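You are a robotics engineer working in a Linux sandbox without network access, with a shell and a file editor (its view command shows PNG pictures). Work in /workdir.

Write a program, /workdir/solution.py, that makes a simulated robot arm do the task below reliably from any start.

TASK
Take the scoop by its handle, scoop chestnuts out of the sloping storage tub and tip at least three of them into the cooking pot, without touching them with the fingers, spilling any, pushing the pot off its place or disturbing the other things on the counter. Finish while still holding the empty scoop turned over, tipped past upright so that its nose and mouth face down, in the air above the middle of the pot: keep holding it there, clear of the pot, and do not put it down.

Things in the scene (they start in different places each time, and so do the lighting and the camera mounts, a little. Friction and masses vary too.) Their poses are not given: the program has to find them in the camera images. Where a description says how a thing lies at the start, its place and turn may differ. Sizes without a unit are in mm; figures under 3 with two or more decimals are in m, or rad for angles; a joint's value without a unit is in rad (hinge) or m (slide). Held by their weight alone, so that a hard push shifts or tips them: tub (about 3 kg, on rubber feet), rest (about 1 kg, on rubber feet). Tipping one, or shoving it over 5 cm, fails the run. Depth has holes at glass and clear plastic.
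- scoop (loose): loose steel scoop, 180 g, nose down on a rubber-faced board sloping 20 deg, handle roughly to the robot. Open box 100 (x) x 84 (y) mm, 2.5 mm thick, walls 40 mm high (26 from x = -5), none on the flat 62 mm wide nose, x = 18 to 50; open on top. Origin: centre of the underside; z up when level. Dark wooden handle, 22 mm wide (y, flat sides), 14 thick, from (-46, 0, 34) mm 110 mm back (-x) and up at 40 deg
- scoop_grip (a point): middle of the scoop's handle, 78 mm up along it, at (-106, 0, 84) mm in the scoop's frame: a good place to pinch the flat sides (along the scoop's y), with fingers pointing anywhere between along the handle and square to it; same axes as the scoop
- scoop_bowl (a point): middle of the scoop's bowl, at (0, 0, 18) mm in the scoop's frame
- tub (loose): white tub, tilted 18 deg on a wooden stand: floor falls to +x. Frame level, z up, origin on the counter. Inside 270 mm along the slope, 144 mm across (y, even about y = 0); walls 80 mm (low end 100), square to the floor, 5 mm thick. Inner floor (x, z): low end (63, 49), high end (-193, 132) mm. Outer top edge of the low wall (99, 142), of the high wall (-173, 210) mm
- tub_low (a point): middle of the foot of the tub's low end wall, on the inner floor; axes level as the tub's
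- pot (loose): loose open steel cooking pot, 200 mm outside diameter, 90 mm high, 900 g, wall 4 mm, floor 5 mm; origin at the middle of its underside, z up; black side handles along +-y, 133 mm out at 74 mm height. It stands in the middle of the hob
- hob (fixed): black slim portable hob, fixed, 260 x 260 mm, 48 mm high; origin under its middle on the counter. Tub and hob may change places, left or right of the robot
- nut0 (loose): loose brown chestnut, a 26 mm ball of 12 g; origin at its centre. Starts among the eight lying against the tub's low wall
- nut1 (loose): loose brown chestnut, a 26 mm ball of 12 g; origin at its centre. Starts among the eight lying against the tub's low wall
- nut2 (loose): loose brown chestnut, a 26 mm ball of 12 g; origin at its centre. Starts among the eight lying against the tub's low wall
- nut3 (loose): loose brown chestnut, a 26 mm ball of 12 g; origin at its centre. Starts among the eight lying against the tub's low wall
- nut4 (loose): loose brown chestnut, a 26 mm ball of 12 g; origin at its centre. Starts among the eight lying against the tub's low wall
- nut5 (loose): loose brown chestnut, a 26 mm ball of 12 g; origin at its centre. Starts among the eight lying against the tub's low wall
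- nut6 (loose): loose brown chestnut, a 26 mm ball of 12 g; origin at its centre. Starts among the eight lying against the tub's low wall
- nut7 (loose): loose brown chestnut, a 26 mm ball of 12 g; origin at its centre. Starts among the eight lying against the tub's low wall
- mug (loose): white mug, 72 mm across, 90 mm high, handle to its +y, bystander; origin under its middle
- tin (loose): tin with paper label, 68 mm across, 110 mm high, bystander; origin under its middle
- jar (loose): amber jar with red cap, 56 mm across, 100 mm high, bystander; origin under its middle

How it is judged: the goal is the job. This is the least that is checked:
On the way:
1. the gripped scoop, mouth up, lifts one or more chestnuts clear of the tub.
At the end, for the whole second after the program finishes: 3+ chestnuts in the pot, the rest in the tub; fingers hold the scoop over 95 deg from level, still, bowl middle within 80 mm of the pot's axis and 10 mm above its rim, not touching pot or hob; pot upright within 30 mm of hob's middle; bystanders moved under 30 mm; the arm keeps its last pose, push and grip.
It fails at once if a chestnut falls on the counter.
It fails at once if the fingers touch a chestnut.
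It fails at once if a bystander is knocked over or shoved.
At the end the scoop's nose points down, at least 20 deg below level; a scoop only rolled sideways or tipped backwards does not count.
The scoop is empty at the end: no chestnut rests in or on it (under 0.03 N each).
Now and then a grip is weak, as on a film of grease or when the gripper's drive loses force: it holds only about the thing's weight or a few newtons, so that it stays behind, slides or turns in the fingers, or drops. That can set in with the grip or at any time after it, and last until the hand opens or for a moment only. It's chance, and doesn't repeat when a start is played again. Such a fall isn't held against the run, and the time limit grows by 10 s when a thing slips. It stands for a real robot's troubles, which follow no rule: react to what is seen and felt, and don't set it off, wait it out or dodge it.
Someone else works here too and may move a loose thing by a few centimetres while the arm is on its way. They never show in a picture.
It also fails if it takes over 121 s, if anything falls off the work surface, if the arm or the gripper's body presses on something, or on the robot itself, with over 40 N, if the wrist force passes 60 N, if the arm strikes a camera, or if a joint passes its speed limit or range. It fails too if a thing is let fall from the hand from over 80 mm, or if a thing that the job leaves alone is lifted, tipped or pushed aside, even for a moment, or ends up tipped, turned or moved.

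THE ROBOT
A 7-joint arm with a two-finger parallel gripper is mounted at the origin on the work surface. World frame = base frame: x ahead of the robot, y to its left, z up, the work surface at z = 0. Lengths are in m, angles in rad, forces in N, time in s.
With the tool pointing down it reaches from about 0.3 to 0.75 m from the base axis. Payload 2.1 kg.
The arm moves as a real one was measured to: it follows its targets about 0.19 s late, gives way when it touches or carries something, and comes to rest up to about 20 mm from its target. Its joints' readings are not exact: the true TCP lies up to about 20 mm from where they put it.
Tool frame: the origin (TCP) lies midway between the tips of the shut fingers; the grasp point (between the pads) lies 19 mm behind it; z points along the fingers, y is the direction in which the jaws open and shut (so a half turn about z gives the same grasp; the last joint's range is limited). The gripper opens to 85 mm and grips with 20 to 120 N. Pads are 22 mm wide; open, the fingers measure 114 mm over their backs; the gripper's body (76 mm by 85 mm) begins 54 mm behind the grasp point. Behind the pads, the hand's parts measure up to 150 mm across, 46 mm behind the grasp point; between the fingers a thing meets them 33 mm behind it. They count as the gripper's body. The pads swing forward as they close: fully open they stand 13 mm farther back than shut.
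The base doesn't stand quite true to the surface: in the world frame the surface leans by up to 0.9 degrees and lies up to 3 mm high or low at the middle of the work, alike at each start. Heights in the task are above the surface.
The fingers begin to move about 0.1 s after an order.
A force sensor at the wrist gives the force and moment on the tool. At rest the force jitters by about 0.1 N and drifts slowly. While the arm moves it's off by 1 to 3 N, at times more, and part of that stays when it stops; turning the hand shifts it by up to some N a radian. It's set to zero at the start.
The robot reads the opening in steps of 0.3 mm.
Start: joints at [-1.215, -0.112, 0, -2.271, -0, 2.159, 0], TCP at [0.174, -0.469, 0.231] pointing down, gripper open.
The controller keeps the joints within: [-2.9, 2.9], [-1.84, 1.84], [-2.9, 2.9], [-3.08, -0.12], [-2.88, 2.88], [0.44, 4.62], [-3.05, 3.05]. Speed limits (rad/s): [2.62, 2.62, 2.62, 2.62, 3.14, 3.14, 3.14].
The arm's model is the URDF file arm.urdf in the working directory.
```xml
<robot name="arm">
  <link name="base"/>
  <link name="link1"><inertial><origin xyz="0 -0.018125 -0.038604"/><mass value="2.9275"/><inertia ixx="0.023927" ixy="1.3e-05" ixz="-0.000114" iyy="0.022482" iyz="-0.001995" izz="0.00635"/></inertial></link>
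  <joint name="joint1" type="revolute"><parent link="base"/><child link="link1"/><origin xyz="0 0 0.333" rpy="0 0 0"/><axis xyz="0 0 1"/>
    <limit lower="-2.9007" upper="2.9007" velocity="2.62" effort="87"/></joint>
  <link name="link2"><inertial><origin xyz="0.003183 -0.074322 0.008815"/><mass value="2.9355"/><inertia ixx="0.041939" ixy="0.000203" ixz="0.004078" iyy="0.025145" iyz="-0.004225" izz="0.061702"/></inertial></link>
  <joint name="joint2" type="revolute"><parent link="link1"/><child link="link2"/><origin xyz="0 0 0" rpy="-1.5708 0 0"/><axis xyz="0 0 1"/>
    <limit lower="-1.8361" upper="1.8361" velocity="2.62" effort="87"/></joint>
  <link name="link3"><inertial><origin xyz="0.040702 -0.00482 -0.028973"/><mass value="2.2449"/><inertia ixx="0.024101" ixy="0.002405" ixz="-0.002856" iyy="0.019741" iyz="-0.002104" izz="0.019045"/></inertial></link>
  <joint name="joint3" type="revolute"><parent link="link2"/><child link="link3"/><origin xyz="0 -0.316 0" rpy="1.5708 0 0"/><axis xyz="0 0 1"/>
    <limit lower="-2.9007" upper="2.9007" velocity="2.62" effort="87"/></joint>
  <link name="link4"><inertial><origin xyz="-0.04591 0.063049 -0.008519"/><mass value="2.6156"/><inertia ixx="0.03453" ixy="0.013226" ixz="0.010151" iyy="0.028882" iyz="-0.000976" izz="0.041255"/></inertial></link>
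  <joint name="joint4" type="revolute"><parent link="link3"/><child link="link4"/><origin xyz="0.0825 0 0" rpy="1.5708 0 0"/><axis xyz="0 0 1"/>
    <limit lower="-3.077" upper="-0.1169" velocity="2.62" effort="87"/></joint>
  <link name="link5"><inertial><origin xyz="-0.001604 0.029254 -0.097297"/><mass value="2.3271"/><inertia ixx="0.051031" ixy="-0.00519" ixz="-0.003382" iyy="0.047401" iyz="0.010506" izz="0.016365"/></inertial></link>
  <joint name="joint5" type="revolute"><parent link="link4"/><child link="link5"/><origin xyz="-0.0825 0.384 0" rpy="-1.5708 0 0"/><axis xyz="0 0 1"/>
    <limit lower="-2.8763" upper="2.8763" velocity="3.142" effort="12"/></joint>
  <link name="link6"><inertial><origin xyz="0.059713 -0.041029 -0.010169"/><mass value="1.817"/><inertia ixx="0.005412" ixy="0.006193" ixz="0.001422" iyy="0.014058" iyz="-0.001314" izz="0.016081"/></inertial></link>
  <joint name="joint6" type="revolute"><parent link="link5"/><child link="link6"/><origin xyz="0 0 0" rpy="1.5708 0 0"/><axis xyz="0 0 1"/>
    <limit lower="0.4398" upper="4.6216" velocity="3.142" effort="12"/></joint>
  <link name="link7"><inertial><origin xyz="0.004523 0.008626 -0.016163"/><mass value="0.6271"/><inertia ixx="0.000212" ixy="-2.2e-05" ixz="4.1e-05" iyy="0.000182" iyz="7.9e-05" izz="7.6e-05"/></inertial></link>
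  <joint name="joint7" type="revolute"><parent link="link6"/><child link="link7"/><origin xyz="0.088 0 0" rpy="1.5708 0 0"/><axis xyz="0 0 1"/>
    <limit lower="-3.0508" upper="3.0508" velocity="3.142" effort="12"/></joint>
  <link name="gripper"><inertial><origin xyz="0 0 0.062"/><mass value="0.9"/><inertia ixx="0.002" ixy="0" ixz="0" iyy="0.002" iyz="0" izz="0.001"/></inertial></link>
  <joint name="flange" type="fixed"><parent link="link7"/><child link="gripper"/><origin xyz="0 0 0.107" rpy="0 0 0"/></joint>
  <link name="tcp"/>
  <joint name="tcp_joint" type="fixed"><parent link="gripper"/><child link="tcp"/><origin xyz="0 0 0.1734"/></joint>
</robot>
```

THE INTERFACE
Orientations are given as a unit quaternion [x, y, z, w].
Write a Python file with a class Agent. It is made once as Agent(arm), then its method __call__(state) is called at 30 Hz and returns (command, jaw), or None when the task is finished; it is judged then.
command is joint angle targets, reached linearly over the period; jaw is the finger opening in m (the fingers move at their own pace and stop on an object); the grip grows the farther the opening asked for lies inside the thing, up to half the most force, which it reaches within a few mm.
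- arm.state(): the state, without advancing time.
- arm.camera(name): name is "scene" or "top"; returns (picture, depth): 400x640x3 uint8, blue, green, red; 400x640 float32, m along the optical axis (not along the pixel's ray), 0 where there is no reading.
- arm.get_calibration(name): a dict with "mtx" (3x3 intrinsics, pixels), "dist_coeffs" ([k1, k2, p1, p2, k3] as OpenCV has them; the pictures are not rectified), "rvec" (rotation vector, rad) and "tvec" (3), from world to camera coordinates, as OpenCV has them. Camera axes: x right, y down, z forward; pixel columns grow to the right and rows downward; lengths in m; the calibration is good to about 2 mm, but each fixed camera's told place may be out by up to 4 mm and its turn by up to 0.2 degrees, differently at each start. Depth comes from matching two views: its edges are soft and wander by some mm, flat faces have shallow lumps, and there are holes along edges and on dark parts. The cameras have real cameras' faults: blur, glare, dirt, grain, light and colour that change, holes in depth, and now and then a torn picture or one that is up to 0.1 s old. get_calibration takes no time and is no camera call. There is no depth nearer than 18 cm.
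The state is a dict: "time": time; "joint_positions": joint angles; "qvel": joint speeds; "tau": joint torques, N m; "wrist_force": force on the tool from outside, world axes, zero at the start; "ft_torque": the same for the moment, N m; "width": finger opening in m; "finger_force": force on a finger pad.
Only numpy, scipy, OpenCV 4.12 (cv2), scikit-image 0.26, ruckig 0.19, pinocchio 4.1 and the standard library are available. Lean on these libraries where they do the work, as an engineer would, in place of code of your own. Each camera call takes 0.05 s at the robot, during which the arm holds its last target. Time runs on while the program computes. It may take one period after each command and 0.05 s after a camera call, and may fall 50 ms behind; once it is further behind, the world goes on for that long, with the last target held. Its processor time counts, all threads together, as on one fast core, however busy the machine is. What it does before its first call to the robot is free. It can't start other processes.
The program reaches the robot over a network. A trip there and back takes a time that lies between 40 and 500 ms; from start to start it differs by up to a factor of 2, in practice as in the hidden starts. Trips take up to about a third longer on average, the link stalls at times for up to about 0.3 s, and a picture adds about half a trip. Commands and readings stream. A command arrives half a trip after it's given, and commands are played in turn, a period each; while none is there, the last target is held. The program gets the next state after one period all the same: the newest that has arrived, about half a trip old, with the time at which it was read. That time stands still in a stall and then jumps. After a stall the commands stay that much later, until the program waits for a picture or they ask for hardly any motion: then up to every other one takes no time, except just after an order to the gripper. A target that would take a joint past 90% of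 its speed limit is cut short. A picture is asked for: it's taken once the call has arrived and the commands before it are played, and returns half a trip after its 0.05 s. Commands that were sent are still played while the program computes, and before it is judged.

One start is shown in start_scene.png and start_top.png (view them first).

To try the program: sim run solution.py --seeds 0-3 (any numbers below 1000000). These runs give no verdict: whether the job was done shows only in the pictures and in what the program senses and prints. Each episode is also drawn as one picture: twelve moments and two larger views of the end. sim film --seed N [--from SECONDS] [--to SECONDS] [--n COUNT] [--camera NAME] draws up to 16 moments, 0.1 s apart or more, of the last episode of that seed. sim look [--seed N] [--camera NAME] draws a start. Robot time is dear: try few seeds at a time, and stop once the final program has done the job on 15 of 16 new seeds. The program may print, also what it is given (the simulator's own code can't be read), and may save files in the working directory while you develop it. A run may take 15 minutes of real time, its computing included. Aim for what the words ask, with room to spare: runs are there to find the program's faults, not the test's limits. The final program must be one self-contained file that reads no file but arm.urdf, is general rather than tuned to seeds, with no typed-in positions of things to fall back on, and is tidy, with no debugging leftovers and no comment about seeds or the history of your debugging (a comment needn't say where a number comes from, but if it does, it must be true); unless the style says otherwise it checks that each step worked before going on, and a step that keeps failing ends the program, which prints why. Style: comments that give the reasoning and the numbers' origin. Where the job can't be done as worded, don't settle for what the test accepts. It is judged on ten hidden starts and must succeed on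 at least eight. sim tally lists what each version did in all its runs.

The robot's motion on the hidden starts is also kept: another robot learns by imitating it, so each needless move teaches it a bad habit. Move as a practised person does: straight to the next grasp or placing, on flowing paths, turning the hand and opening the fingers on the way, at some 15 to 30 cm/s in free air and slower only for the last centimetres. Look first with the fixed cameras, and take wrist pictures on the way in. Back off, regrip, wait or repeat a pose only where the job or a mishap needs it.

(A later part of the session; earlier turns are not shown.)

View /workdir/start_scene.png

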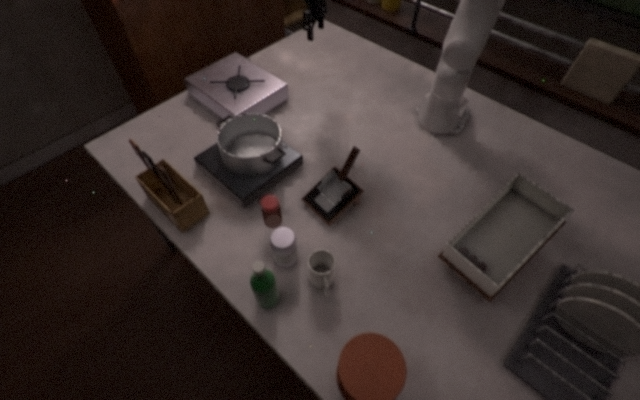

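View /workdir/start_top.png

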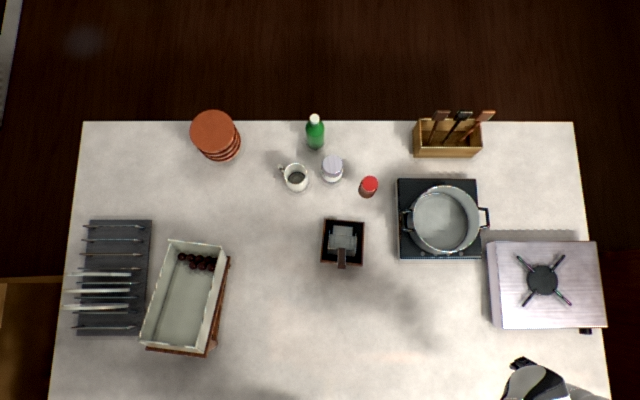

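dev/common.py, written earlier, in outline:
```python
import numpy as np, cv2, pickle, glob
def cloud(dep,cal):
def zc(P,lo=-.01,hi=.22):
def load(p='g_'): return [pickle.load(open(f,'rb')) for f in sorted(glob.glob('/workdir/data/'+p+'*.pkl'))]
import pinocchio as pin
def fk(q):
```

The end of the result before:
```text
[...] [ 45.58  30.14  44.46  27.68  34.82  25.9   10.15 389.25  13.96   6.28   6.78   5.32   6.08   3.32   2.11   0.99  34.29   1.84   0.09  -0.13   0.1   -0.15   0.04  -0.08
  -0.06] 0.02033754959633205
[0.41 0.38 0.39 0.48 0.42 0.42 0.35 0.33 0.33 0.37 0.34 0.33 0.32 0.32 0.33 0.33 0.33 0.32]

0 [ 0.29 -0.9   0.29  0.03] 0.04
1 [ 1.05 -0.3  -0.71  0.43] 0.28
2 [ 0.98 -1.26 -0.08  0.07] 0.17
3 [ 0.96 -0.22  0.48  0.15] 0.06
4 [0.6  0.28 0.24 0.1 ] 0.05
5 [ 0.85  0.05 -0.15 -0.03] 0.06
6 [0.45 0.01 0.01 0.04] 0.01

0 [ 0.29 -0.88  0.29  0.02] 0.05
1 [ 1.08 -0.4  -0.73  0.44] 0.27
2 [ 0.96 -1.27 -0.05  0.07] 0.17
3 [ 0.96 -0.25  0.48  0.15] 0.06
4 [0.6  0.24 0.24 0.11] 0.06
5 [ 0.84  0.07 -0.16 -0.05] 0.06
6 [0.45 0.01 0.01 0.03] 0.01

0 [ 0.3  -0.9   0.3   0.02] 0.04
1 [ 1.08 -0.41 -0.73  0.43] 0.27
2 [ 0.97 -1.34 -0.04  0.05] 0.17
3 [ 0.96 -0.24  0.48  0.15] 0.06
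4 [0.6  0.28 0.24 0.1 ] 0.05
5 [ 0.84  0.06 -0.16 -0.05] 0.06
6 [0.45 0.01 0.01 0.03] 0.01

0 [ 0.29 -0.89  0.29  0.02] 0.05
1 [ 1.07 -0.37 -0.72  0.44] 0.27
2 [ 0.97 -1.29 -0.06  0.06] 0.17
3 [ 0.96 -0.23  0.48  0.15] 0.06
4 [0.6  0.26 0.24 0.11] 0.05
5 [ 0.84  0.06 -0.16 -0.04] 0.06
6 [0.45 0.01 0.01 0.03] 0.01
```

```bash
cd /workdir; cat > dev/p1.py <<'E'
"""Scoop chestnuts out of the sloping tub and tip them into the pot.

Seeing: every thing is a set of boxes, found by a search in the depth pictures
and then fitted to depth and outline. The hand is fitted in the same pictures,
which cancels the errors of both the joint readings and the camera mounts.
Moving: the arm is soft and has joint friction, so its targets lead the wanted
path by what friction, damping and load take away. The softness is put to use
in the tub, where the nose is laid a few mm "into" the floor and the low wall.

Lengths are in m and angles in rad; poses are 4x4 matrices.
"""
import cv2
import numpy as np
import pinocchio as pin
from scipy import ndimage
from scipy.interpolate import BSpline, CubicSpline
from scipy.spatial import cKDTree
from scipy.spatial.transform import Rotation

DT = 1 / 30
DEG = np.pi / 180
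inv = np.linalg.inv
norm = np.linalg.norm


class Failure(Exception):
    """A step cannot be made to work."""


def pose(xyz=(0, 0, 0), yaw=0.0, pitch=0.0, roll=0.0):
    """Positive pitch dips the x axis, that is, the scoop's nose."""
    T = np.eye(4)
    T[:3, :3] = pin.rpy.rpyToMatrix(float(roll), float(pitch), float(yaw))
    T[:3, 3] = xyz
    return T


def apply(T, points):
    return np.asarray(points) @ T[:3, :3].T + T[:3, 3]


def heading(T):
    """Yaw, read from the y axis so that it holds at any pitch."""
    return np.arctan2(-T[0, 1], T[1, 1])


def angle_between(A, B):
    return norm(pin.log3(A[:3, :3].T @ B[:3, :3]))


def wrap(angle):
    return (angle + np.pi) % (2 * np.pi) - np.pi


def thin(points, cell):
    """Indices of one point per cubic cell."""
    keys = np.floor(points / cell).astype(np.int64) @ [1, 1 << 20, 1 << 40]
    return np.unique(keys, return_index=True)[1]


# ------------------------------------------------------------------- shapes

class Shape:
    """A union of boxes (pose, half sizes), with points on its faces and edges."""

    def __init__(self, boxes, step):
        self.boxes, self.step = boxes, step
        self.to_box = np.array([inv(T) for T, _ in boxes], np.float32)
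        self.half = np.array([h for _, h in boxes], np.float32)[:, :, None]
        faces, edges = [], []
        for T, half in boxes:
            ticks = [np.linspace(-h, h, 2 * int(np.ceil(2 * h / step)) + 1)[1::2] for h in half]
            for axis in range(3):
                for sign in (-1, 1):
                    grid = [[sign * half[k]] if k == axis else ticks[k] for k in range(3)]
                    faces.append(self._sample(T, grid, sign * T[:3, axis]))
                grid = [ticks[k] if k == axis else [-half[k], half[k]] for k in range(3)]
                edges.append(self._sample(T, grid, T[:3, axis]))
        faces, edges = np.vstack(faces), np.vstack(edges)
        faces = faces[self.distance(faces[:, :3] + 5e-4 * faces[:, 3:]) > 1e-4]
        self.points, self.normals = faces[:, :3], faces[:, 3:]
        self.edges, self.tangents = edges[:, :3], edges[:, 3:]

    @staticmethod
    def _sample(T, grid, direction):
        points = apply(T, np.stack(np.meshgrid(*grid), -1).reshape(-1, 3))
        return np.hstack([points, np.broadcast_to(direction, points.shape)])

    def _local(self, points):
        return self.to_box[:, :3, :3] @ np.float32(points).T + self.to_box[:, :3, 3:]

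    def distance(self, points):
        """Distance of points from the shape, 0 inside it."""
        return norm(np.maximum(abs(self._local(points)) - self.half, 0), axis=1).min(0)

    def cast(self, eye, points):
        """First hit of each ray from eye (0) through a point (1); inf for a miss."""
        start = self._local(eye[None])
        slope = 1 / (self._local(points) - start + 1e-12)
        middle, spread = -start * slope, self.half * abs(slope)
        near, far = (middle - spread).max(1), (middle + spread).min(1)
        return np.where(near <= far, near, np.inf).min(0)

    def visible(self, eye):
        """The face points that the eye sees, and their normals."""
        front = np.flatnonzero(((eye - self.points) * self.normals).sum(1) > 0)
        seen = front[self.cast(eye, self.points[front]) > 0.999]
        return self.points[seen], self.normals[seen]

    def outline(self, eye):
        """The edge points on the silhouette, and the directions across it."""
        across = np.cross(self.tangents, self.edges - eye)
        across /= norm(across, axis=1, keepdims=True)
        miss = [np.isinf(self.cast(eye, self.edges + s * across)) for s in (-7e-4, 7e-4)]
        on = miss[0] != miss[1]
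        return self.edges[on], across[on]


def box(x, y, z, frame=np.eye(4)):
    """A box from its limits in mm within a frame."""
    limits = np.array([x, y, z]) / 1000
    return frame @ pose(limits.mean(1)), abs(limits[:, 1] - limits[:, 0]) / 2


def prism(radius, z, sides=12):
    """A cylinder about z (mm), as a regular prism of crossed boxes."""
    side = radius * np.tan(np.pi / sides)
    return [box((-radius, radius), (-side, side), z, pose(yaw=2 * np.pi * k / sides))
            for k in range(sides // 2)]


# Sizes from the task's description. The scoop's frame is used with its origin
# moved to the grip point, about which it would turn in the fingers.
SCOOP_BASE = pose((0.106, 0, -0.084))               # centre of the underside
NOSE = SCOOP_BASE @ pose((0.050, 0, 0))             # middle of the nose's lower edge
BOWL = SCOOP_BASE @ pose((0, 0, 0.018))
HANDLE = pose(pitch=40 * DEG)                       # x runs down the handle
REST_SLOPE = 20 * DEG
TUB_SLOPE = 18 * DEG
TUB_FLOOR = pose((0.063, 0, 0.049), pitch=TUB_SLOPE)  # foot of the low wall, x downhill
HOB_HEIGHT = 0.048
POT_HEIGHT = 0.090
NUT_RADIUS = 0.013


def scoop_shape():
    boxes = [box((-32, 78), (-11, 11), (-7, 7), HANDLE),
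             box((-50, 18), (-42, 42), (0, 2.5), SCOOP_BASE),
             box((18, 50), (-31, 31), (0, 2.5), SCOOP_BASE),
             box((-50, -47.5), (-42, 42), (0, 40), SCOOP_BASE)]
    for y in ((-42, -39.5), (39.5, 42)):
        boxes += [box((-50, -5), y, (0, 40), SCOOP_BASE), box((-5, 18), y, (0, 26), SCOOP_BASE)]
    return Shape(boxes, 0.004)


def tub_shape():
    return Shape([box((-275, 5), (-77, 77), (-5, 0), TUB_FLOOR),
                  box((0, 5), (-77, 77), (0, 100), TUB_FLOOR),
                  box((-275, -270), (-77, 77), (0, 80), TUB_FLOOR),
                  box((-275, 5), (-77, -72), (0, 80), TUB_FLOOR),
                  box((-275, 5), (72, 77), (0, 80), TUB_FLOOR)], 0.007)


def pot_shape():
    wall = [box((96, 100), (-13, 13), (0, 90), pose(yaw=k * 15 * DEG)) for k in range(24)]
    return Shape(wall + prism(95, (0, 5)), 0.009)


def hand_shape(opening):
    """The gripper in the tool frame: a body and two four-bar fingers.

    The linkage (mm) is that of the common 85 mm adaptive gripper; it agrees
    with the task's sizes and with the gripper's outline in the pictures.
    """
    def bar(a, b, width, thickness):
        frame = pose((0, a[0] / 1000, a[1] / 1000), roll=np.arctan2(b[1] - a[1], b[0] - a[0]))
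        return box((-width / 2, width / 2), (-4, norm(b - a) + 4),
                   (-thickness / 2, thickness / 2), frame)

    y = 500 * opening
    swing = np.arccos((y - 5.7) / 57.5)
    inner, crank = np.array([13.2, -101.7]), np.array([30.6, -107.7])
    knuckle = inner + 57.5 * np.array([np.cos(swing), np.sin(swing)])
    elbow = crank + 31.7 * np.array([np.cos(swing - 0.99), np.sin(swing - 0.99)])
    heel = knuckle + (18, -6.5)
    finger = [box((-11, 11), (y, y + 8), (knuckle[1] + 5, knuckle[1] + 44.5)),
              bar(inner, knuckle, 35, 11), bar(crank, elbow, 22, 12),
              bar(elbow, heel, 22, 11), bar(heel, knuckle, 22, 14)]
    other = [(pose(yaw=np.pi) @ T, half) for T, half in finger]
    body = prism(37, (-173, -125)) + [box((-30, 30), (-40, 40), (-125, -92))]
    return Shape(finger + other + body, 0.005)


# ------------------------------------------------------------------- seeing

class Camera:
    def __init__(self, name, calibration):
        self.name = name
        self.K = np.array(calibration["mtx"], float)
        self.distortion = np.array(calibration["dist_coeffs"], float).ravel()
        self.R = cv2.Rodrigues(np.array(calibration["rvec"], float))[0]
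        self.eye = -self.R.T @ np.ravel(calibration["tvec"])
        self.depth_scale = 1.0
        self.maps = cv2.initUndistortRectifyMap(self.K, self.distortion, None, self.K,
                                                (640, 400), cv2.CV_32FC1)
        v, u = np.mgrid[:400, :640]
        self.rays = np.float32(np.dstack([u, v, np.ones_like(u)]) @ (inv(self.K).T @ self.R))

    def project(self, points):
        """Column, row and depth in the undistorted picture."""
        p = (points - self.eye) @ (self.K @ self.R).T
        return p[..., 0] / p[..., 2], p[..., 1] / p[..., 2], p[..., 2]


class View:
    """One undistorted picture, with its depth as points in the world."""

    def __init__(self, camera, picture, depth):
        self.camera = camera
        self.colour = cv2.GaussianBlur(
            cv2.remap(np.float32(picture), *camera.maps, cv2.INTER_LINEAR), (0, 0), 0.6)
        self.shade = np.log(self.colour @ np.full(3, 1 / 3, np.float32) + 20)
        self.depth = cv2.remap(depth, *camera.maps, cv2.INTER_NEAREST) * np.float32(camera.depth_scale)
        self.xyz = camera.rays * self.depth[..., None] + np.float32(camera.eye)
        # A pixel well behind its neighbour is a blend of an edge and its background.
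        nearest = cv2.erode(np.where(self.depth > 0, self.depth, 9), np.ones((3, 3)))
        self.valid = (self.depth > 0) & (self.depth - nearest < 0.02) & (self.xyz[..., 2] > -0.03)
        self.points = self.xyz[self.valid]

    def behind(self, points):
        """How far the seen surface lies behind each point; nan without a reading."""
        u, v, z = self.camera.project(points)
        seen = self.depth[np.clip(v + 0.5, 0, 399).astype(int), np.clip(u + 0.5, 0, 639).astype(int)]
        return np.where((seen > 0) & (u >= 0) & (u < 640) & (v >= 0) & (v < 400), seen - z, np.nan)

    def sample(self, image, points):
        """The image's values at a two-dimensional array of world points."""
        u, v, _ = self.camera.project(points)
        return cv2.remap(image, np.float32(u), np.float32(v), cv2.INTER_LINEAR,
                         borderMode=cv2.BORDER_REPLICATE)


def counter_plane(view):
    """The counter's slopes along x and y, and its height in the middle of the reach."""
    p = view.points[::7]
    p = p[(abs(p[:, 2]) < 0.025) & (abs(p[:, 0] - 0.5) < 0.3) & (abs(p[:, 1]) < 0.6)]
    A = np.column_stack([p[:, 0] - 0.5, p[:, 1], np.ones(len(p))])
    keep = np.ones(len(p), bool)
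    for _ in range(3):
        plane = np.linalg.lstsq(A[keep], p[keep, 2], rcond=None)[0]
        keep = abs(A @ plane - p[:, 2]) < 0.008
    return plane


def agreement(shape, poses, views, voids=None):
    """Score poses against the depth, from 1 (all surfaces seen in place) downward.

    Seeing through a surface counts against a pose, and so does a surface seen at
    one of the voids, points around the shape that should be air.
    """
    poses = np.asarray(poses)
    R, t = poses[:, :3, :3].transpose(0, 2, 1), poses[:, None, :3, 3]
    pick = np.linspace(0, len(shape.points) - 1, 160).astype(int)
    points, normals = shape.points[pick] @ R + t, shape.normals[pick] @ R
    score = 0
    for view in views:
        facing = np.einsum("ijk,ijk->ij", view.camera.eye - points, normals) > 0.25
        gap = view.behind(points)
        votes = np.where(gap > 0.02, -0.5, np.fmax(1 - (gap / 0.02) ** 2, 0))
        known = np.where(np.isnan(gap), 0.4, 1)
        score = score + (votes * facing).sum(1) / np.maximum((known * facing).sum(1), 1)
        if voids is not None:
            gap = view.behind(voids @ R + t)
            score = score - ((gap < 0.012) & (gap > -0.06)).mean(1)
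    return score / len(views)


def search(shape, anchor, spots, turns, views, voids=None):
    """The best pose among those that put the shape's anchor point on a spot."""
    if not len(spots):
        return None
    poses = np.tile(np.array(turns), (len(spots), 1, 1, 1))
    poses[..., :3, 3] = spots[:, None] - poses[..., :3, :3] @ anchor
    poses = poses.reshape(-1, 4, 4)
    scores = [agreement(shape, poses[i:i + 250], views, voids) for i in range(0, len(poses), 250)]
    return poses[np.concatenate(scores).argmax()]


def fit(shape, guess, views, slack, outline=True, reach=0.02):
    """Refine a pose by Gauss-Newton steps on depth points and picture edges.

    slack holds the guess's standard deviations: three shifts and three turns, in
    the shape's own axes. Points farther than reach from the shape are ignored.
    """
    def prepare(view):
        eye = apply(inv(T), view.camera.eye)
        surface, normals = shape.visible(eye)
        local = apply(inv(T).astype(np.float32), view.points)
        near = np.flatnonzero(((local > low) & (local < high)).all(1) & (view.points[:, 2] > 0.008))
        points = view.points[near[::len(near) // 1500 + 1]]
        return view, points, cKDTree(surface), normals, shape.outline(eye) if outline else None

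    def add(points, directions, errors, weights):
        J = np.hstack([directions, np.cross(points, directions)])
        H[:] += J.T @ (J * weights[:, None])
        g[:] += J.T @ (errors * weights)

    low, high = shape.points.min(0) - reach, shape.points.max(0) + reach
    prior = 1 / np.square(slack)
    offsets = np.arange(-8, 9) * 0.001
    T = guess.copy()
    for gates in (np.geomspace(reach, 0.009, 7), np.full(5, 0.008)):
        data = [prepare(view) for view in views]
        for gate in gates:
            back = inv(T) @ guess
            H, g = np.diag(prior), prior * np.r_[back[:3, 3], pin.log3(back[:3, :3])]
            for view, points, tree, normals, contour in data:
                local = apply(inv(T), points)
                distance, index = tree.query(local, distance_upper_bound=gate + shape.step / 2)
                ok = np.isfinite(distance)
                local, distance, normal = local[ok], distance[ok], normals[index[ok]]
                away = local - tree.data[index[ok]]
                error = (away * normal).sum(1)
                # A point past the end of a face pulls on the face's border.
                past = distance ** 2 - error ** 2 > shape.step ** 2
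                normal[past] = away[past] / distance[past, None]
                error[past] = distance[past] - shape.step / 2
                # Depth is good to 3 mm, but in lumps of some 16 pixels: 12 mm a pixel.
                add(local, normal, error, 1 / 0.012 ** 2 / (1 + (2 * error / gate) ** 2))
                if outline and gate < 0.012 and len(contour[0]):
                    edge, across = contour
                    line = apply(T, edge[:, None] + across[:, None] * offsets[:, None])
                    rise = abs(np.gradient(view.sample(view.shade, line), axis=1))
                    best = (rise * np.exp(-0.5 * (offsets / 0.007) ** 2)).argmax(1)
                    strength = np.minimum(rise[np.arange(len(edge)), best] / 0.04, 1) ** 2
                    strength[view.behind(apply(T, edge)) < -0.025] = 0      # hidden
                    error = offsets[best]
                    add(edge, across, error, strength / 0.004 ** 2 / (1 + (3 * error / gate) ** 2))
            step = np.linalg.solve(H, g)
            T = T @ pin.exp6(step).homogeneous
    return T

E
cat > dev/t1.py <<'E'
from common import *
from p1 import *
import time
def overlay(view,items,c,size=(100,100),k=4):
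    u,v,_=view.camera.project(np.array(c)); u0,v0=int(u)-size[0]//2,int(v)-size[1]//2
    im=cv2.warpAffine(view.colour,np.array([[k,0,-k*u0],[0,k,-k*v0]],float),(size[0]*k,size[1]*k),flags=cv2.INTER_CUBIC)
    im=(np.clip(im/np.percentile(im,99),0,1)**.6*255).astype(np.uint8)
    for sh,T,col in items:
        e,_=sh.outline(apply(inv(T),view.camera.eye)); u,v,_=view.camera.project(apply(T,e))
        for a,b in zip(u,v): cv2.circle(im,(round((a-u0)*k),round((b-v0)*k)),1,col,-1)
    return im
if __name__=='__main__':
  S,TB,PT=scoop_shape(),tub_shape(),pot_shape()
  voids=apply(HANDLE,[(x,y,0) for x in(-.03,-.01,.01,.03) for y in(-.028,.028)]+[(-.052,y,0) for y in(-.01,.01)])
  rows=[]
  for d in load():
    cams=[Camera(n,d[n+'_cal']) for n in('top','scene')]
    pl=[counter_plane(View(c,*d[c.name][0])) for c in cams]
    for c,p in zip(cams,pl): c.depth_scale=c.eye[2]/(c.eye[2]-p[2])
    p=np.mean(pl,0); G=pose((.5,0,0),pitch=-p[0],roll=p[1])
    V=[View(c,*d[c.name][0]) for c in cams];V2=[View(c,*d[c.name][1]) for c in cams]
    P=np.vstack([v.points for v in V]); P=P[(norm(P[:,:2],axis=1)<.8)&(P[:,0]>.15)]; h=apply(inv(G),P)[:,2]
    def spots(lo,hi,c): s=P[(h>lo)&(h<hi)]; return s[thin(s,c)]
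    out=[];print()
    for sh,an,sp,tu,vo,sl,ol in [(TB,apply(TUB_FLOOR,(-.2,0,0)),spots(.108,.114,.025),[G@pose(yaw=y*DEG) for y in range(-60,61,10)],None,[.03,.03,.003,.002,.002,.2],False),
        (PT,np.array([0,0,.005]),spots(.05,.056,.02),[G],None,[.03,.03,.003,.002,.002,.002],False),
        (S,np.array([.004,0,.005]),spots(.15,.165,.012),[G@pose(yaw=y*DEG,pitch=REST_SLOPE) for y in range(-60,61,15)],voids,[.02,.02,.02,.1,.1,.1],True)]:
        t0=time.time(); T0=search(sh,an,sp,tu,V,vo); t1=time.time(); T=fit(sh,T0,V,sl,ol); t2=time.time()
        print(len(sp),'%.2f %.2f'%(t1-t0,t2-t1),agreement(sh,[T0,T],V,vo),(inv(G)@T)[:3,3]*1e3,pin.rpy.matrixToRpy((inv(G)@T)[:3,:3])/DEG,*[np.r_[((X:=fit(sh,T,[v],sl,ol))-T)[:3,3]*1e3,(heading(X)-heading(T))/DEG].round(1) for v in V+V2[1:]])
        out.append((sh,T,(0,255,0)))
    rows.append(np.hstack([overlay(v,out,apply(T,(.06,0,-.04))) for v in V]+[overlay(v,out,apply(out[0][1],(-.05,0,.1)),(200,200),2) for v in V]))
  cv2.imwrite('/tmp/a.png',np.vstack(rows[:4]))
  rows=[]
  for d in load('i_'):
    c=Camera('scene',d['cal']['scene']); p=counter_plane(View(c,*d['pics'][0]['scene'])); c.depth_scale=c.eye[2]/(c.eye[2]-p[2]); row=[]
    for p in d['pics']:
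        v=View(c,*p['scene']); F=fk(p['st']['joint_positions']); t0=time.time(); sh=hand_shape(p['st']['width']); T=fit(sh,F,[v],[.02]*3+[.01]*3,reach=.03)
        print((T-F)[:3,3]*1e3,pin.log3(T[:3,:3]@F[:3,:3].T)/DEG,agreement(sh,[F,T],[v]),time.time()-t0,(fit(sh,F,[v],[.02]*3+[.01]*3,False,reach=.03)-F)[:3,3]*1e3); row.append(overlay(v,[(sh,T,(0,255,0))],apply(F,(0,0,-.07))))
    rows.append(np.hstack(row))
  cv2.imwrite('/tmp/b.png',np.vstack(rows))
E
export OMP_NUM_THREADS=1 OPENBLAS_NUM_THREADS=1; python dev/t1.py
```

View /tmp/a.png

View /tmp/b.png

```text

118 0.02 0.04 [0.58 0.75] [-21.36 387.99  -0.12] [  0.    -0.03 -16.38] [ 0.1  1.2 -1.4  0.5] [-0.2 -1.3  0.7 -0.3] [-0.3 -1.7  0.7 -0.6]
284 0.00 0.04 [0.59 0.69] [  65.54 -219.4    46.42] [ 0.03 -0.01  0.  ] [-1.5  1.8 -0.1 -0. ] [ 1.2 -1.1 -0.1 -0. ] [ 1.6 -1.4 -0.4  0. ]
195 0.03 0.04 [0.67 0.72] [-39.52  87.23 159.81] [-1.46 19.22 27.22] [ 0.   1.1 -0.  -0.9] [ 0.2 -1.5 -0.7  1. ] [ 0.5 -0.3  0.3  0.3]

132 0.03 0.04 [0.54 0.58] [ -24.62 -204.85   -0.86] [ 0.02 -0.03 15.13] [-5.5  1.   0.4 -0. ] [ 3.  -0.5  0.5 -0.1] [3.6 0.9 0.2 0.3]
301 0.00 0.04 [0.68 0.74] [  8.68 358.71  45.73] [ 0.   -0.03 -0.  ] [-9.8 -0.5 -0.1  0. ] [ 1.5  0.5 -0.4 -0. ] [1.  0.1 0.  0. ]
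217 0.03 0.04 [0.6  0.65] [ 17.35  90.83 158.32] [-0.58 18.63 -8.39] [-3.3  0.3  4.7 -0.7] [ 1.6 -3.1  2.   1.5] [ 2.  -3.2  2.1  1.9]

130 0.02 0.04 [0.5  0.71] [   0.9  -167.09    0.73] [ 0.01  0.03 15.95] [-1.2 -1.9 -0.2  0.1] [ 1.2  1.   0.2 -0. ] [ 1.6  1.4 -0.   0.3]
304 0.00 0.04 [0.6  0.76] [ 24.67 322.3   45.49] [-0. -0. -0.] [-0.6 -0.8 -0.8 -0. ] [-0.1  0.7  0.5 -0. ] [ 0.8  0.6  0.7 -0. ]
226 0.03 0.04 [0.69 0.74] [-48.34  16.67 159.58] [-0.42 19.7  10.78] [ 0.2  0.  -0.1 -2.4] [-0.5  1.3 -0.5  2.6] [-1.7  1.2 -1.   3.7]

126 0.02 0.04 [0.52 0.72] [-24.31 365.4    0.02] [  0.01  -0.01 -10.99] [ 3.6 -0.6 -0.3  0.2] [-2.   0.1  0.2 -0. ] [-2.   0.   0.  -0.1]
302 0.00 0.04 [0.67 0.67] [  60.59 -221.88   46.  ] [0.02 0.   0.  ] [ 0.  -2.4 -0.5  0. ] [-0.5  1.   0.1  0. ] [-1.2  1.2  0.4  0. ]
234 0.03 0.04 [0.6  0.64] [ -1.56 144.73 162.97] [  0.92  20.13 -26.68] [ 3.9 -1.2 -2.9 -5.6] [-5.9 -1.3 -4.4  2.7] [-6.  -2.  -4.4  1.6]

133 0.03 0.04 [0.57 0.69] [-18.3  319.75  -0.03] [ -0.01  -0.03 -14.68] [ 3.2  0.2 -0.8  0.7] [-1.3 -0.2  0.3 -0.4] [-1.5 -0.4  0.6  0.2]
291 0.00 0.04 [0.61 0.62] [  44.16 -334.33   45.82] [ 0.01 -0.    0.  ] [ 1.4  4.1 -0.6 -0. ] [ 0.2 -1.4  1.   0. ] [-0.7 -1.6  0.2 -0. ]
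233 0.03 0.04 [0.7  0.64] [-69.34  54.28 160.02] [-0.85 19.39 33.67] [1.1 0.8 0.5 0.9] [-0.8 -1.2 -0.  -2.4] [ 0.5 -0.3 -0.6 -0.6]

130 0.03 0.04 [0.6  0.68] [ 127.14 -174.56   -0.15] [-0.   -0.01 -7.69] [-0.1  2.6 -0.3  0.9] [ 1.2 -0.5  0.3 -0.1] [ 2.4 -0.5  0.3  0.6]
309 0.00 0.04 [0.74 0.8 ] [-18.09 394.28  46.68] [-0.   -0.02  0.  ] [-0.1 -0.2  0.2  0. ] [ 0.1 -0.1 -0.3 -0. ] [ 0.4  0.2 -0.   0. ]
230 0.03 0.04 [0.6  0.72] [  5.13  72.8  161.41] [-2.05 19.85  7.6 ] [-0.8  0.5  1.1 -0.8] [ 0.6 -1.9 -0.8  2.3] [ 1.  -1.3  1.   0.1]

134 0.03 0.04 [0.32 0.63] [ -45.32 -338.71   -0.3 ] [ 0.01  0.   -9.21] [ 0.3 -1.4 -0.1  0.1] [-2.1  0.8  0.6 -0.3] [-2.   0.2  0.9 -0.4]
280 0.00 0.04 [0.68 0.75] [ 73.49 225.05  45.66] [-0.01  0.01 -0.  ] [-1.3 -2.4 -0.3 -0. ] [ 0.4  1.4  0.4 -0. ] [ 0.1  0.8  0.  -0. ]
234 0.03 0.04 [0.62 0.63] [ 45.27 -83.9  160.49] [-0.21 20.18 33.14] [ 1.5 -1.3 -0.8  0.2] [-2.3  0.6 -1.   3.1] [-3.2  1.8 -2.7 -0.8]

123 0.02 0.04 [0.54 0.72] [-16.26 292.67   0.26] [-0.01 -0.02 -4.15] [-0.7  0.2 -1.  -0.4] [ 0.5 -1.   0.8  0.4] [ 0.5 -1.4  0.7  0.4]
257 0.00 0.04 [0.54 0.61] [ 114.76 -311.14   46.4 ] [ 0.02 -0.01 -0.  ] [-1.3  0.1  0.5  0. ] [ 1.2 -0.3 -1.1  0. ] [ 1.4 -0.  -0.6  0. ]
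237 0.03 0.04 [0.59 0.63] [ 96.04  36.63 158.29] [-1.25 18.66  0.54] [-1.5  1.1 -0.4 -0.5] [-1.6 -3.  -1.4  0.5] [ 0.5 -2.9  0.6 -0.7]
[-2.69 10.79 18.81] [-0.24  0.39 -0.11] [0.06 0.11] 0.02739882469177246 [ 1.61  8.68 24.26]
[-4.83  9.81 12.9 ] [ 0.08  0.38 -0.37] [0.05 0.14] 0.027627944946289062 [-0.42  7.09 19.41]
[-8.45  6.54  8.44] [-0.27  0.5   0.23] [-0.02  0.19] 0.026778697967529297 [-7.39  6.64 12.6 ]
[-12.95   3.25   9.73] [-0.02  0.31  0.03] [0.18 0.4 ] 0.0299375057220459 [-12.09   1.35   7.93]
[ 1.31  7.03 19.6 ] [-0.1   0.35 -0.01] [0.13 0.16] 0.02808237075805664 [ 4.28  6.79 30.59]
[-3.23  6.15 11.89] [-0.14  0.15 -0.21] [0.08 0.14] 0.027736663818359375 [-0.02  4.31 20.95]
[-8.5   2.97  6.87] [0.18 0.41 0.11] [-0.01  0.25] 0.02819061279296875 [-5.83  2.92 15.5 ]
[-11.45   0.49   9.99] [0.16 0.2  0.1 ] [0.21 0.43] 0.032479286193847656 [-9.64 -1.33  6.15]
[ 3.82 11.25 12.34] [ 0.11  0.2  -0.  ] [0.18 0.24] 0.0287325382232666 [ 6.98  8.33 17.9 ]
[ 5.48 10.04 16.06] [-0.29  0.27 -0.31] [0.09 0.12] 0.027585506439208984 [11.09  6.27 22.23]
[-2.78  5.64  3.65] [-0.13  0.5   0.35] [0.09 0.15] 0.027846097946166992 [-1.66  7.14 10.28]
[-7.96  2.04 13.31] [-0.28  0.5  -0.15] [0.51 0.28] 0.030104875564575195 [-6.74  1.49 11.78]
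```

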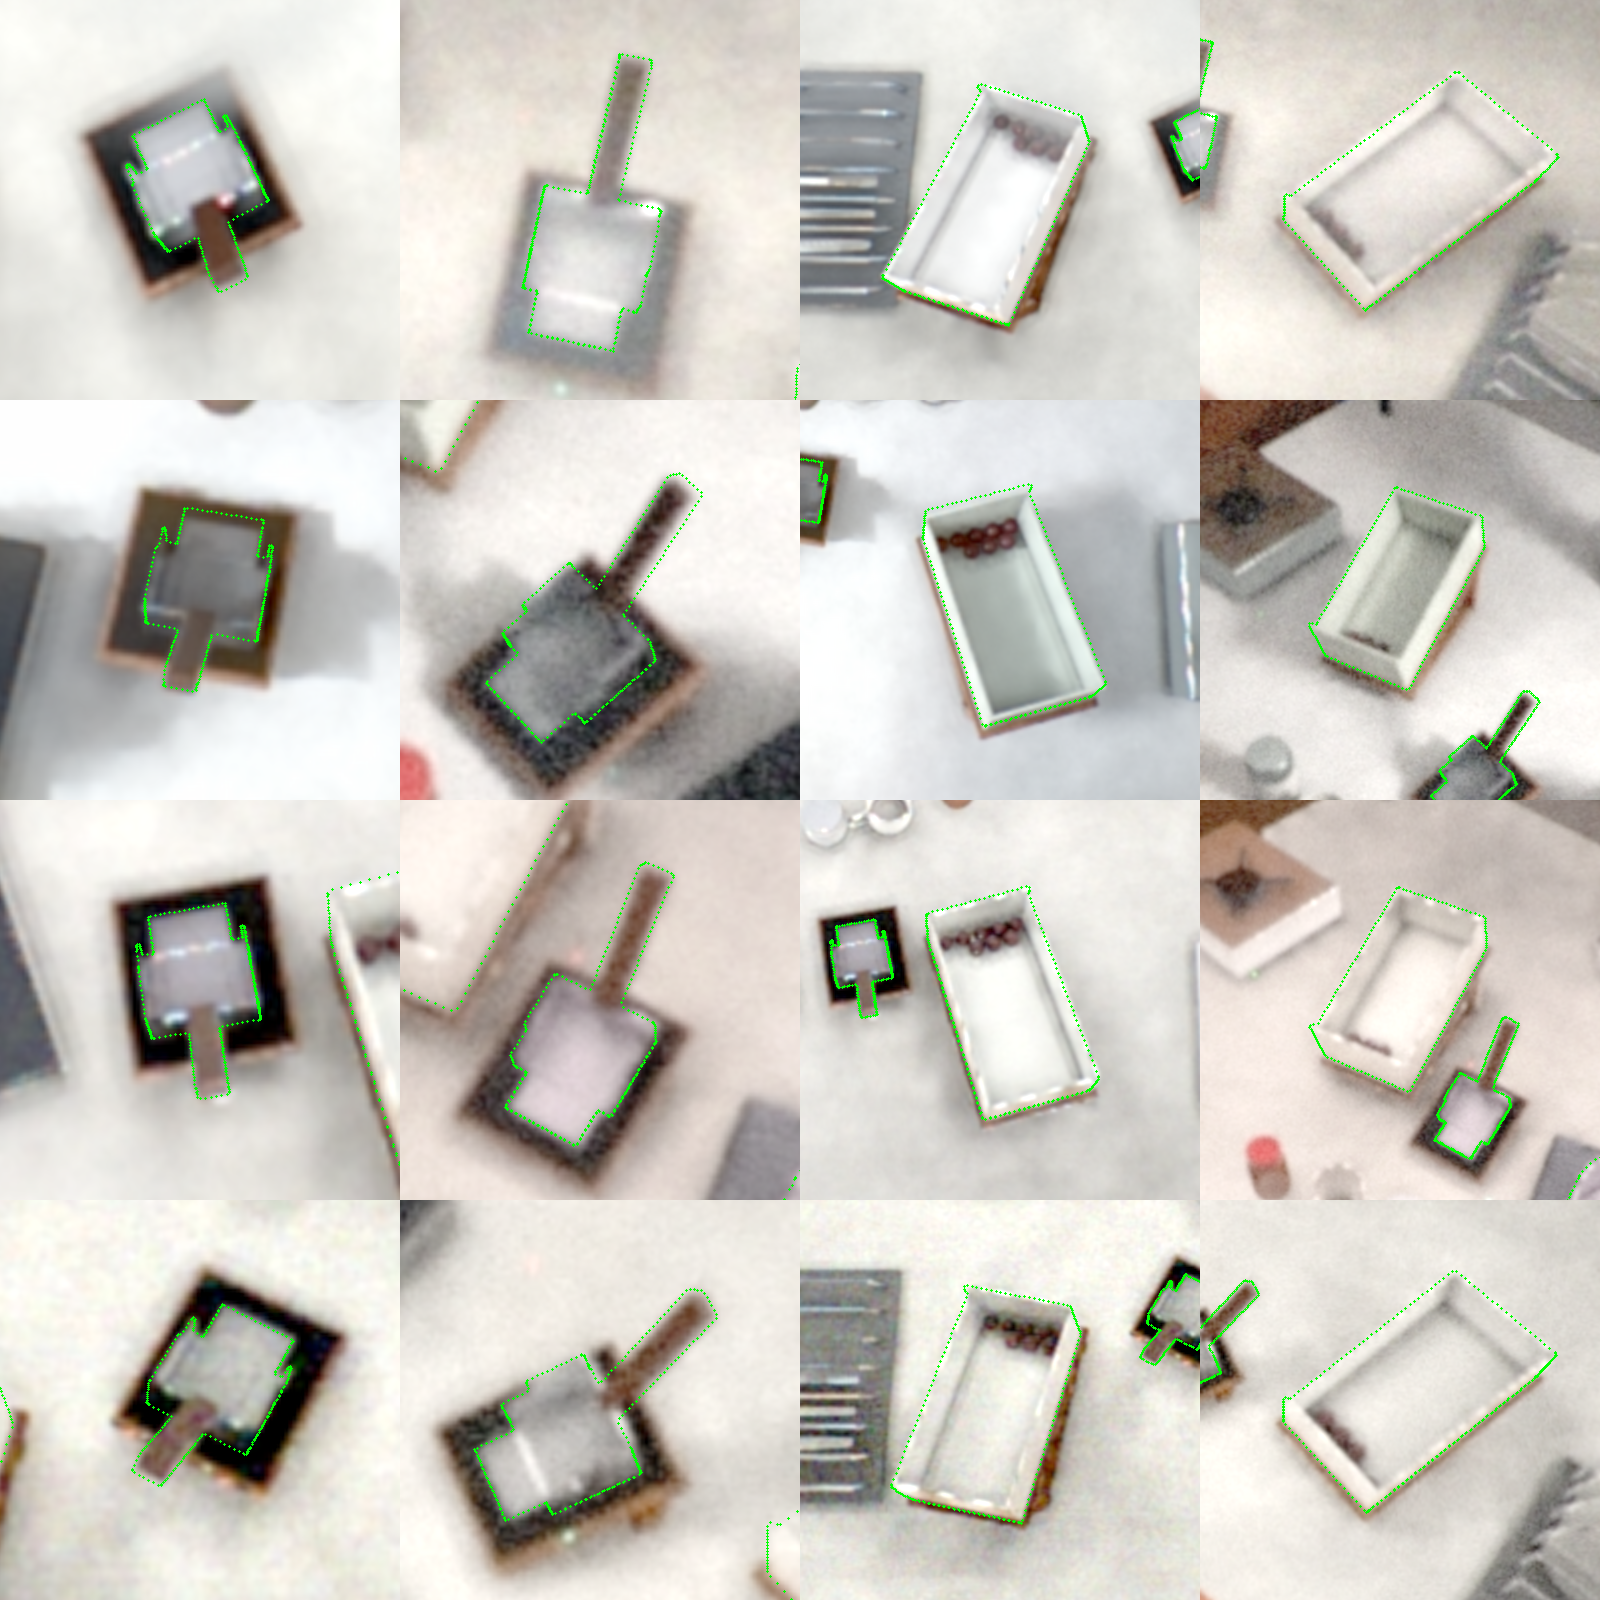

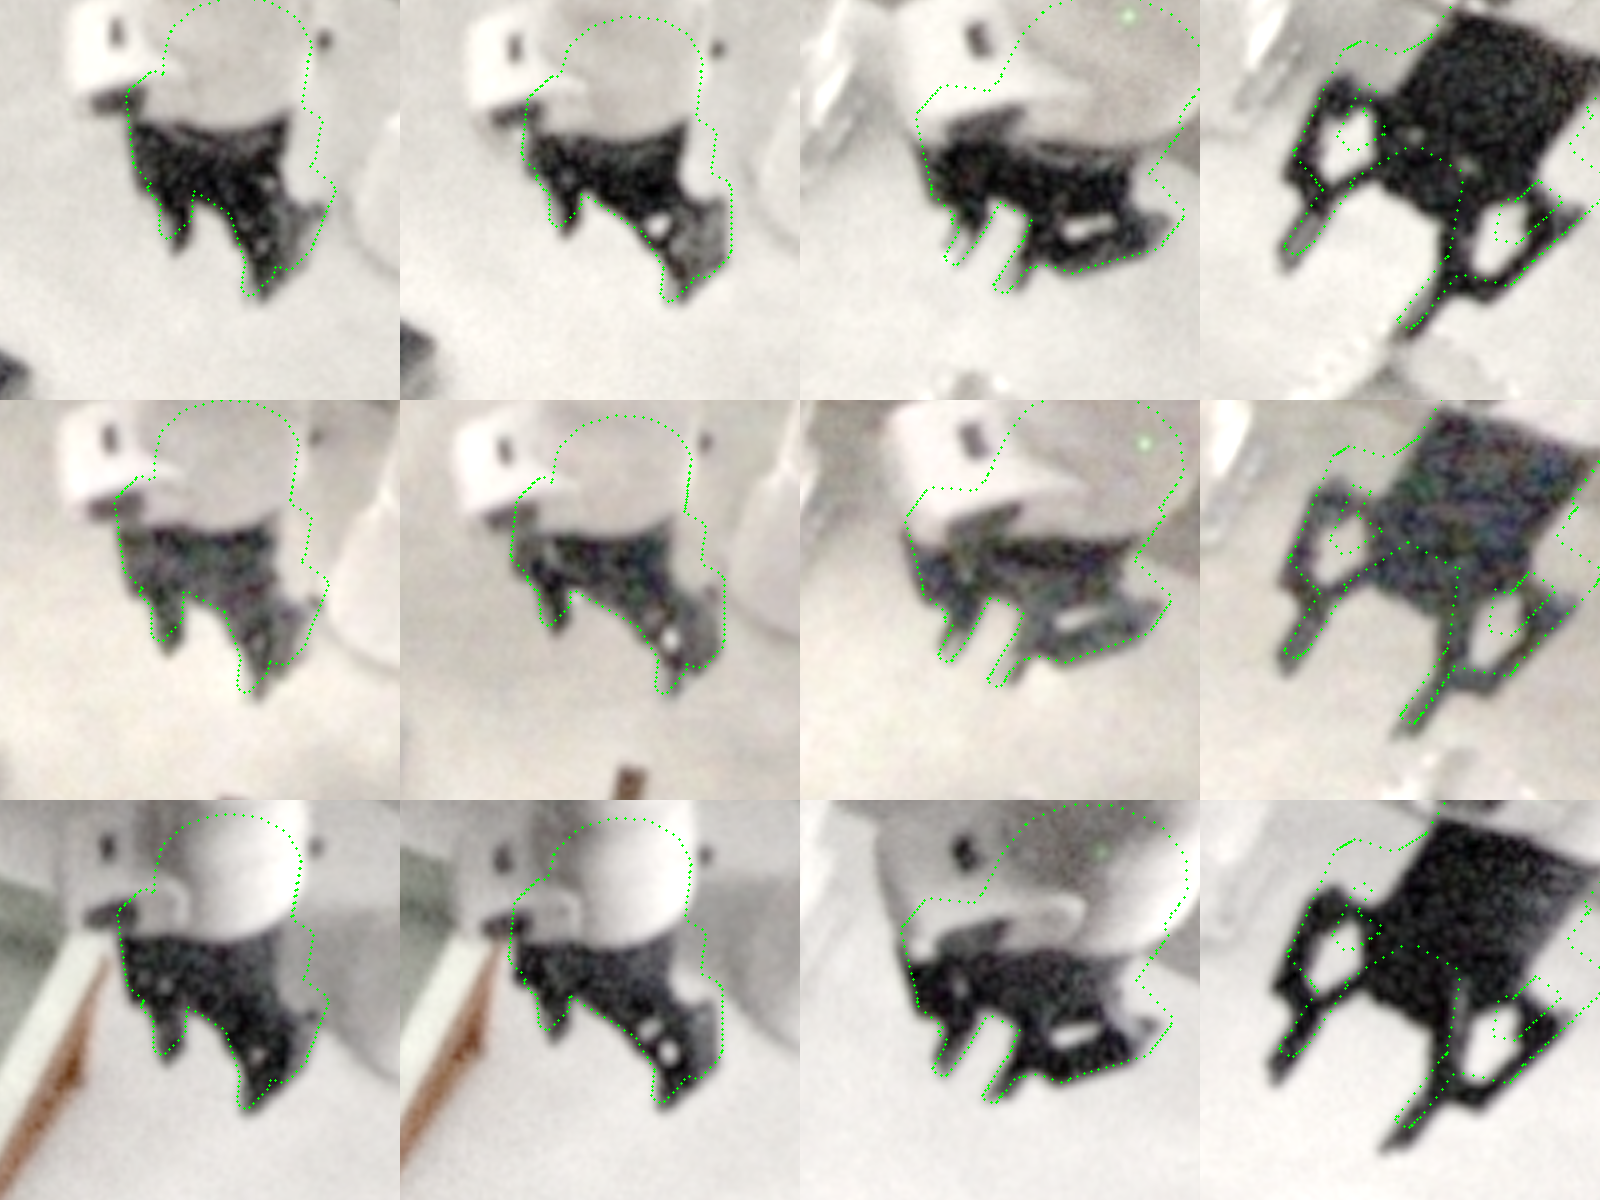

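```bash
cd /workdir; cat > dev/t2.py <<'E'
from t1 import *
row=[]
for d in load('i_')[::2]:
    c=Camera('scene',d['cal']['scene']); p=d['pics'][3]; v=View(c,*p['scene']); F=fk(p['st']['joint_positions']); print(p['st']['width'],apply(inv(F),c.eye))
    z,y=np.mgrid[-180:20:.25,-90:90:.25]; im=v.sample(v.colour,apply(F,np.dstack([0*y,y,z])/1000)); im=(np.clip(im/70,0,1)*255).astype(np.uint8)
    for k in range(0,800,80): cv2.line(im,(0,k),(720,k),(0,0,255)); cv2.putText(im,str(k//4-180),(0,k),0,.4,(255,0,0)); cv2.line(im,(k+40,0),(k+40,800),(0,0,255)); cv2.putText(im,str(k//4-80),(k+40,790),0,.4,(255,0,0))
    row.append(im)
cv2.imwrite('/tmp/a.png',np.hstack(row))
E
python dev/t2.py
```

View /tmp/a.png

```text
0.059925000000000006 [ 0.76 -0.09 -0.36]
0.059925000000000006 [ 0.77 -0.08 -0.36]
```

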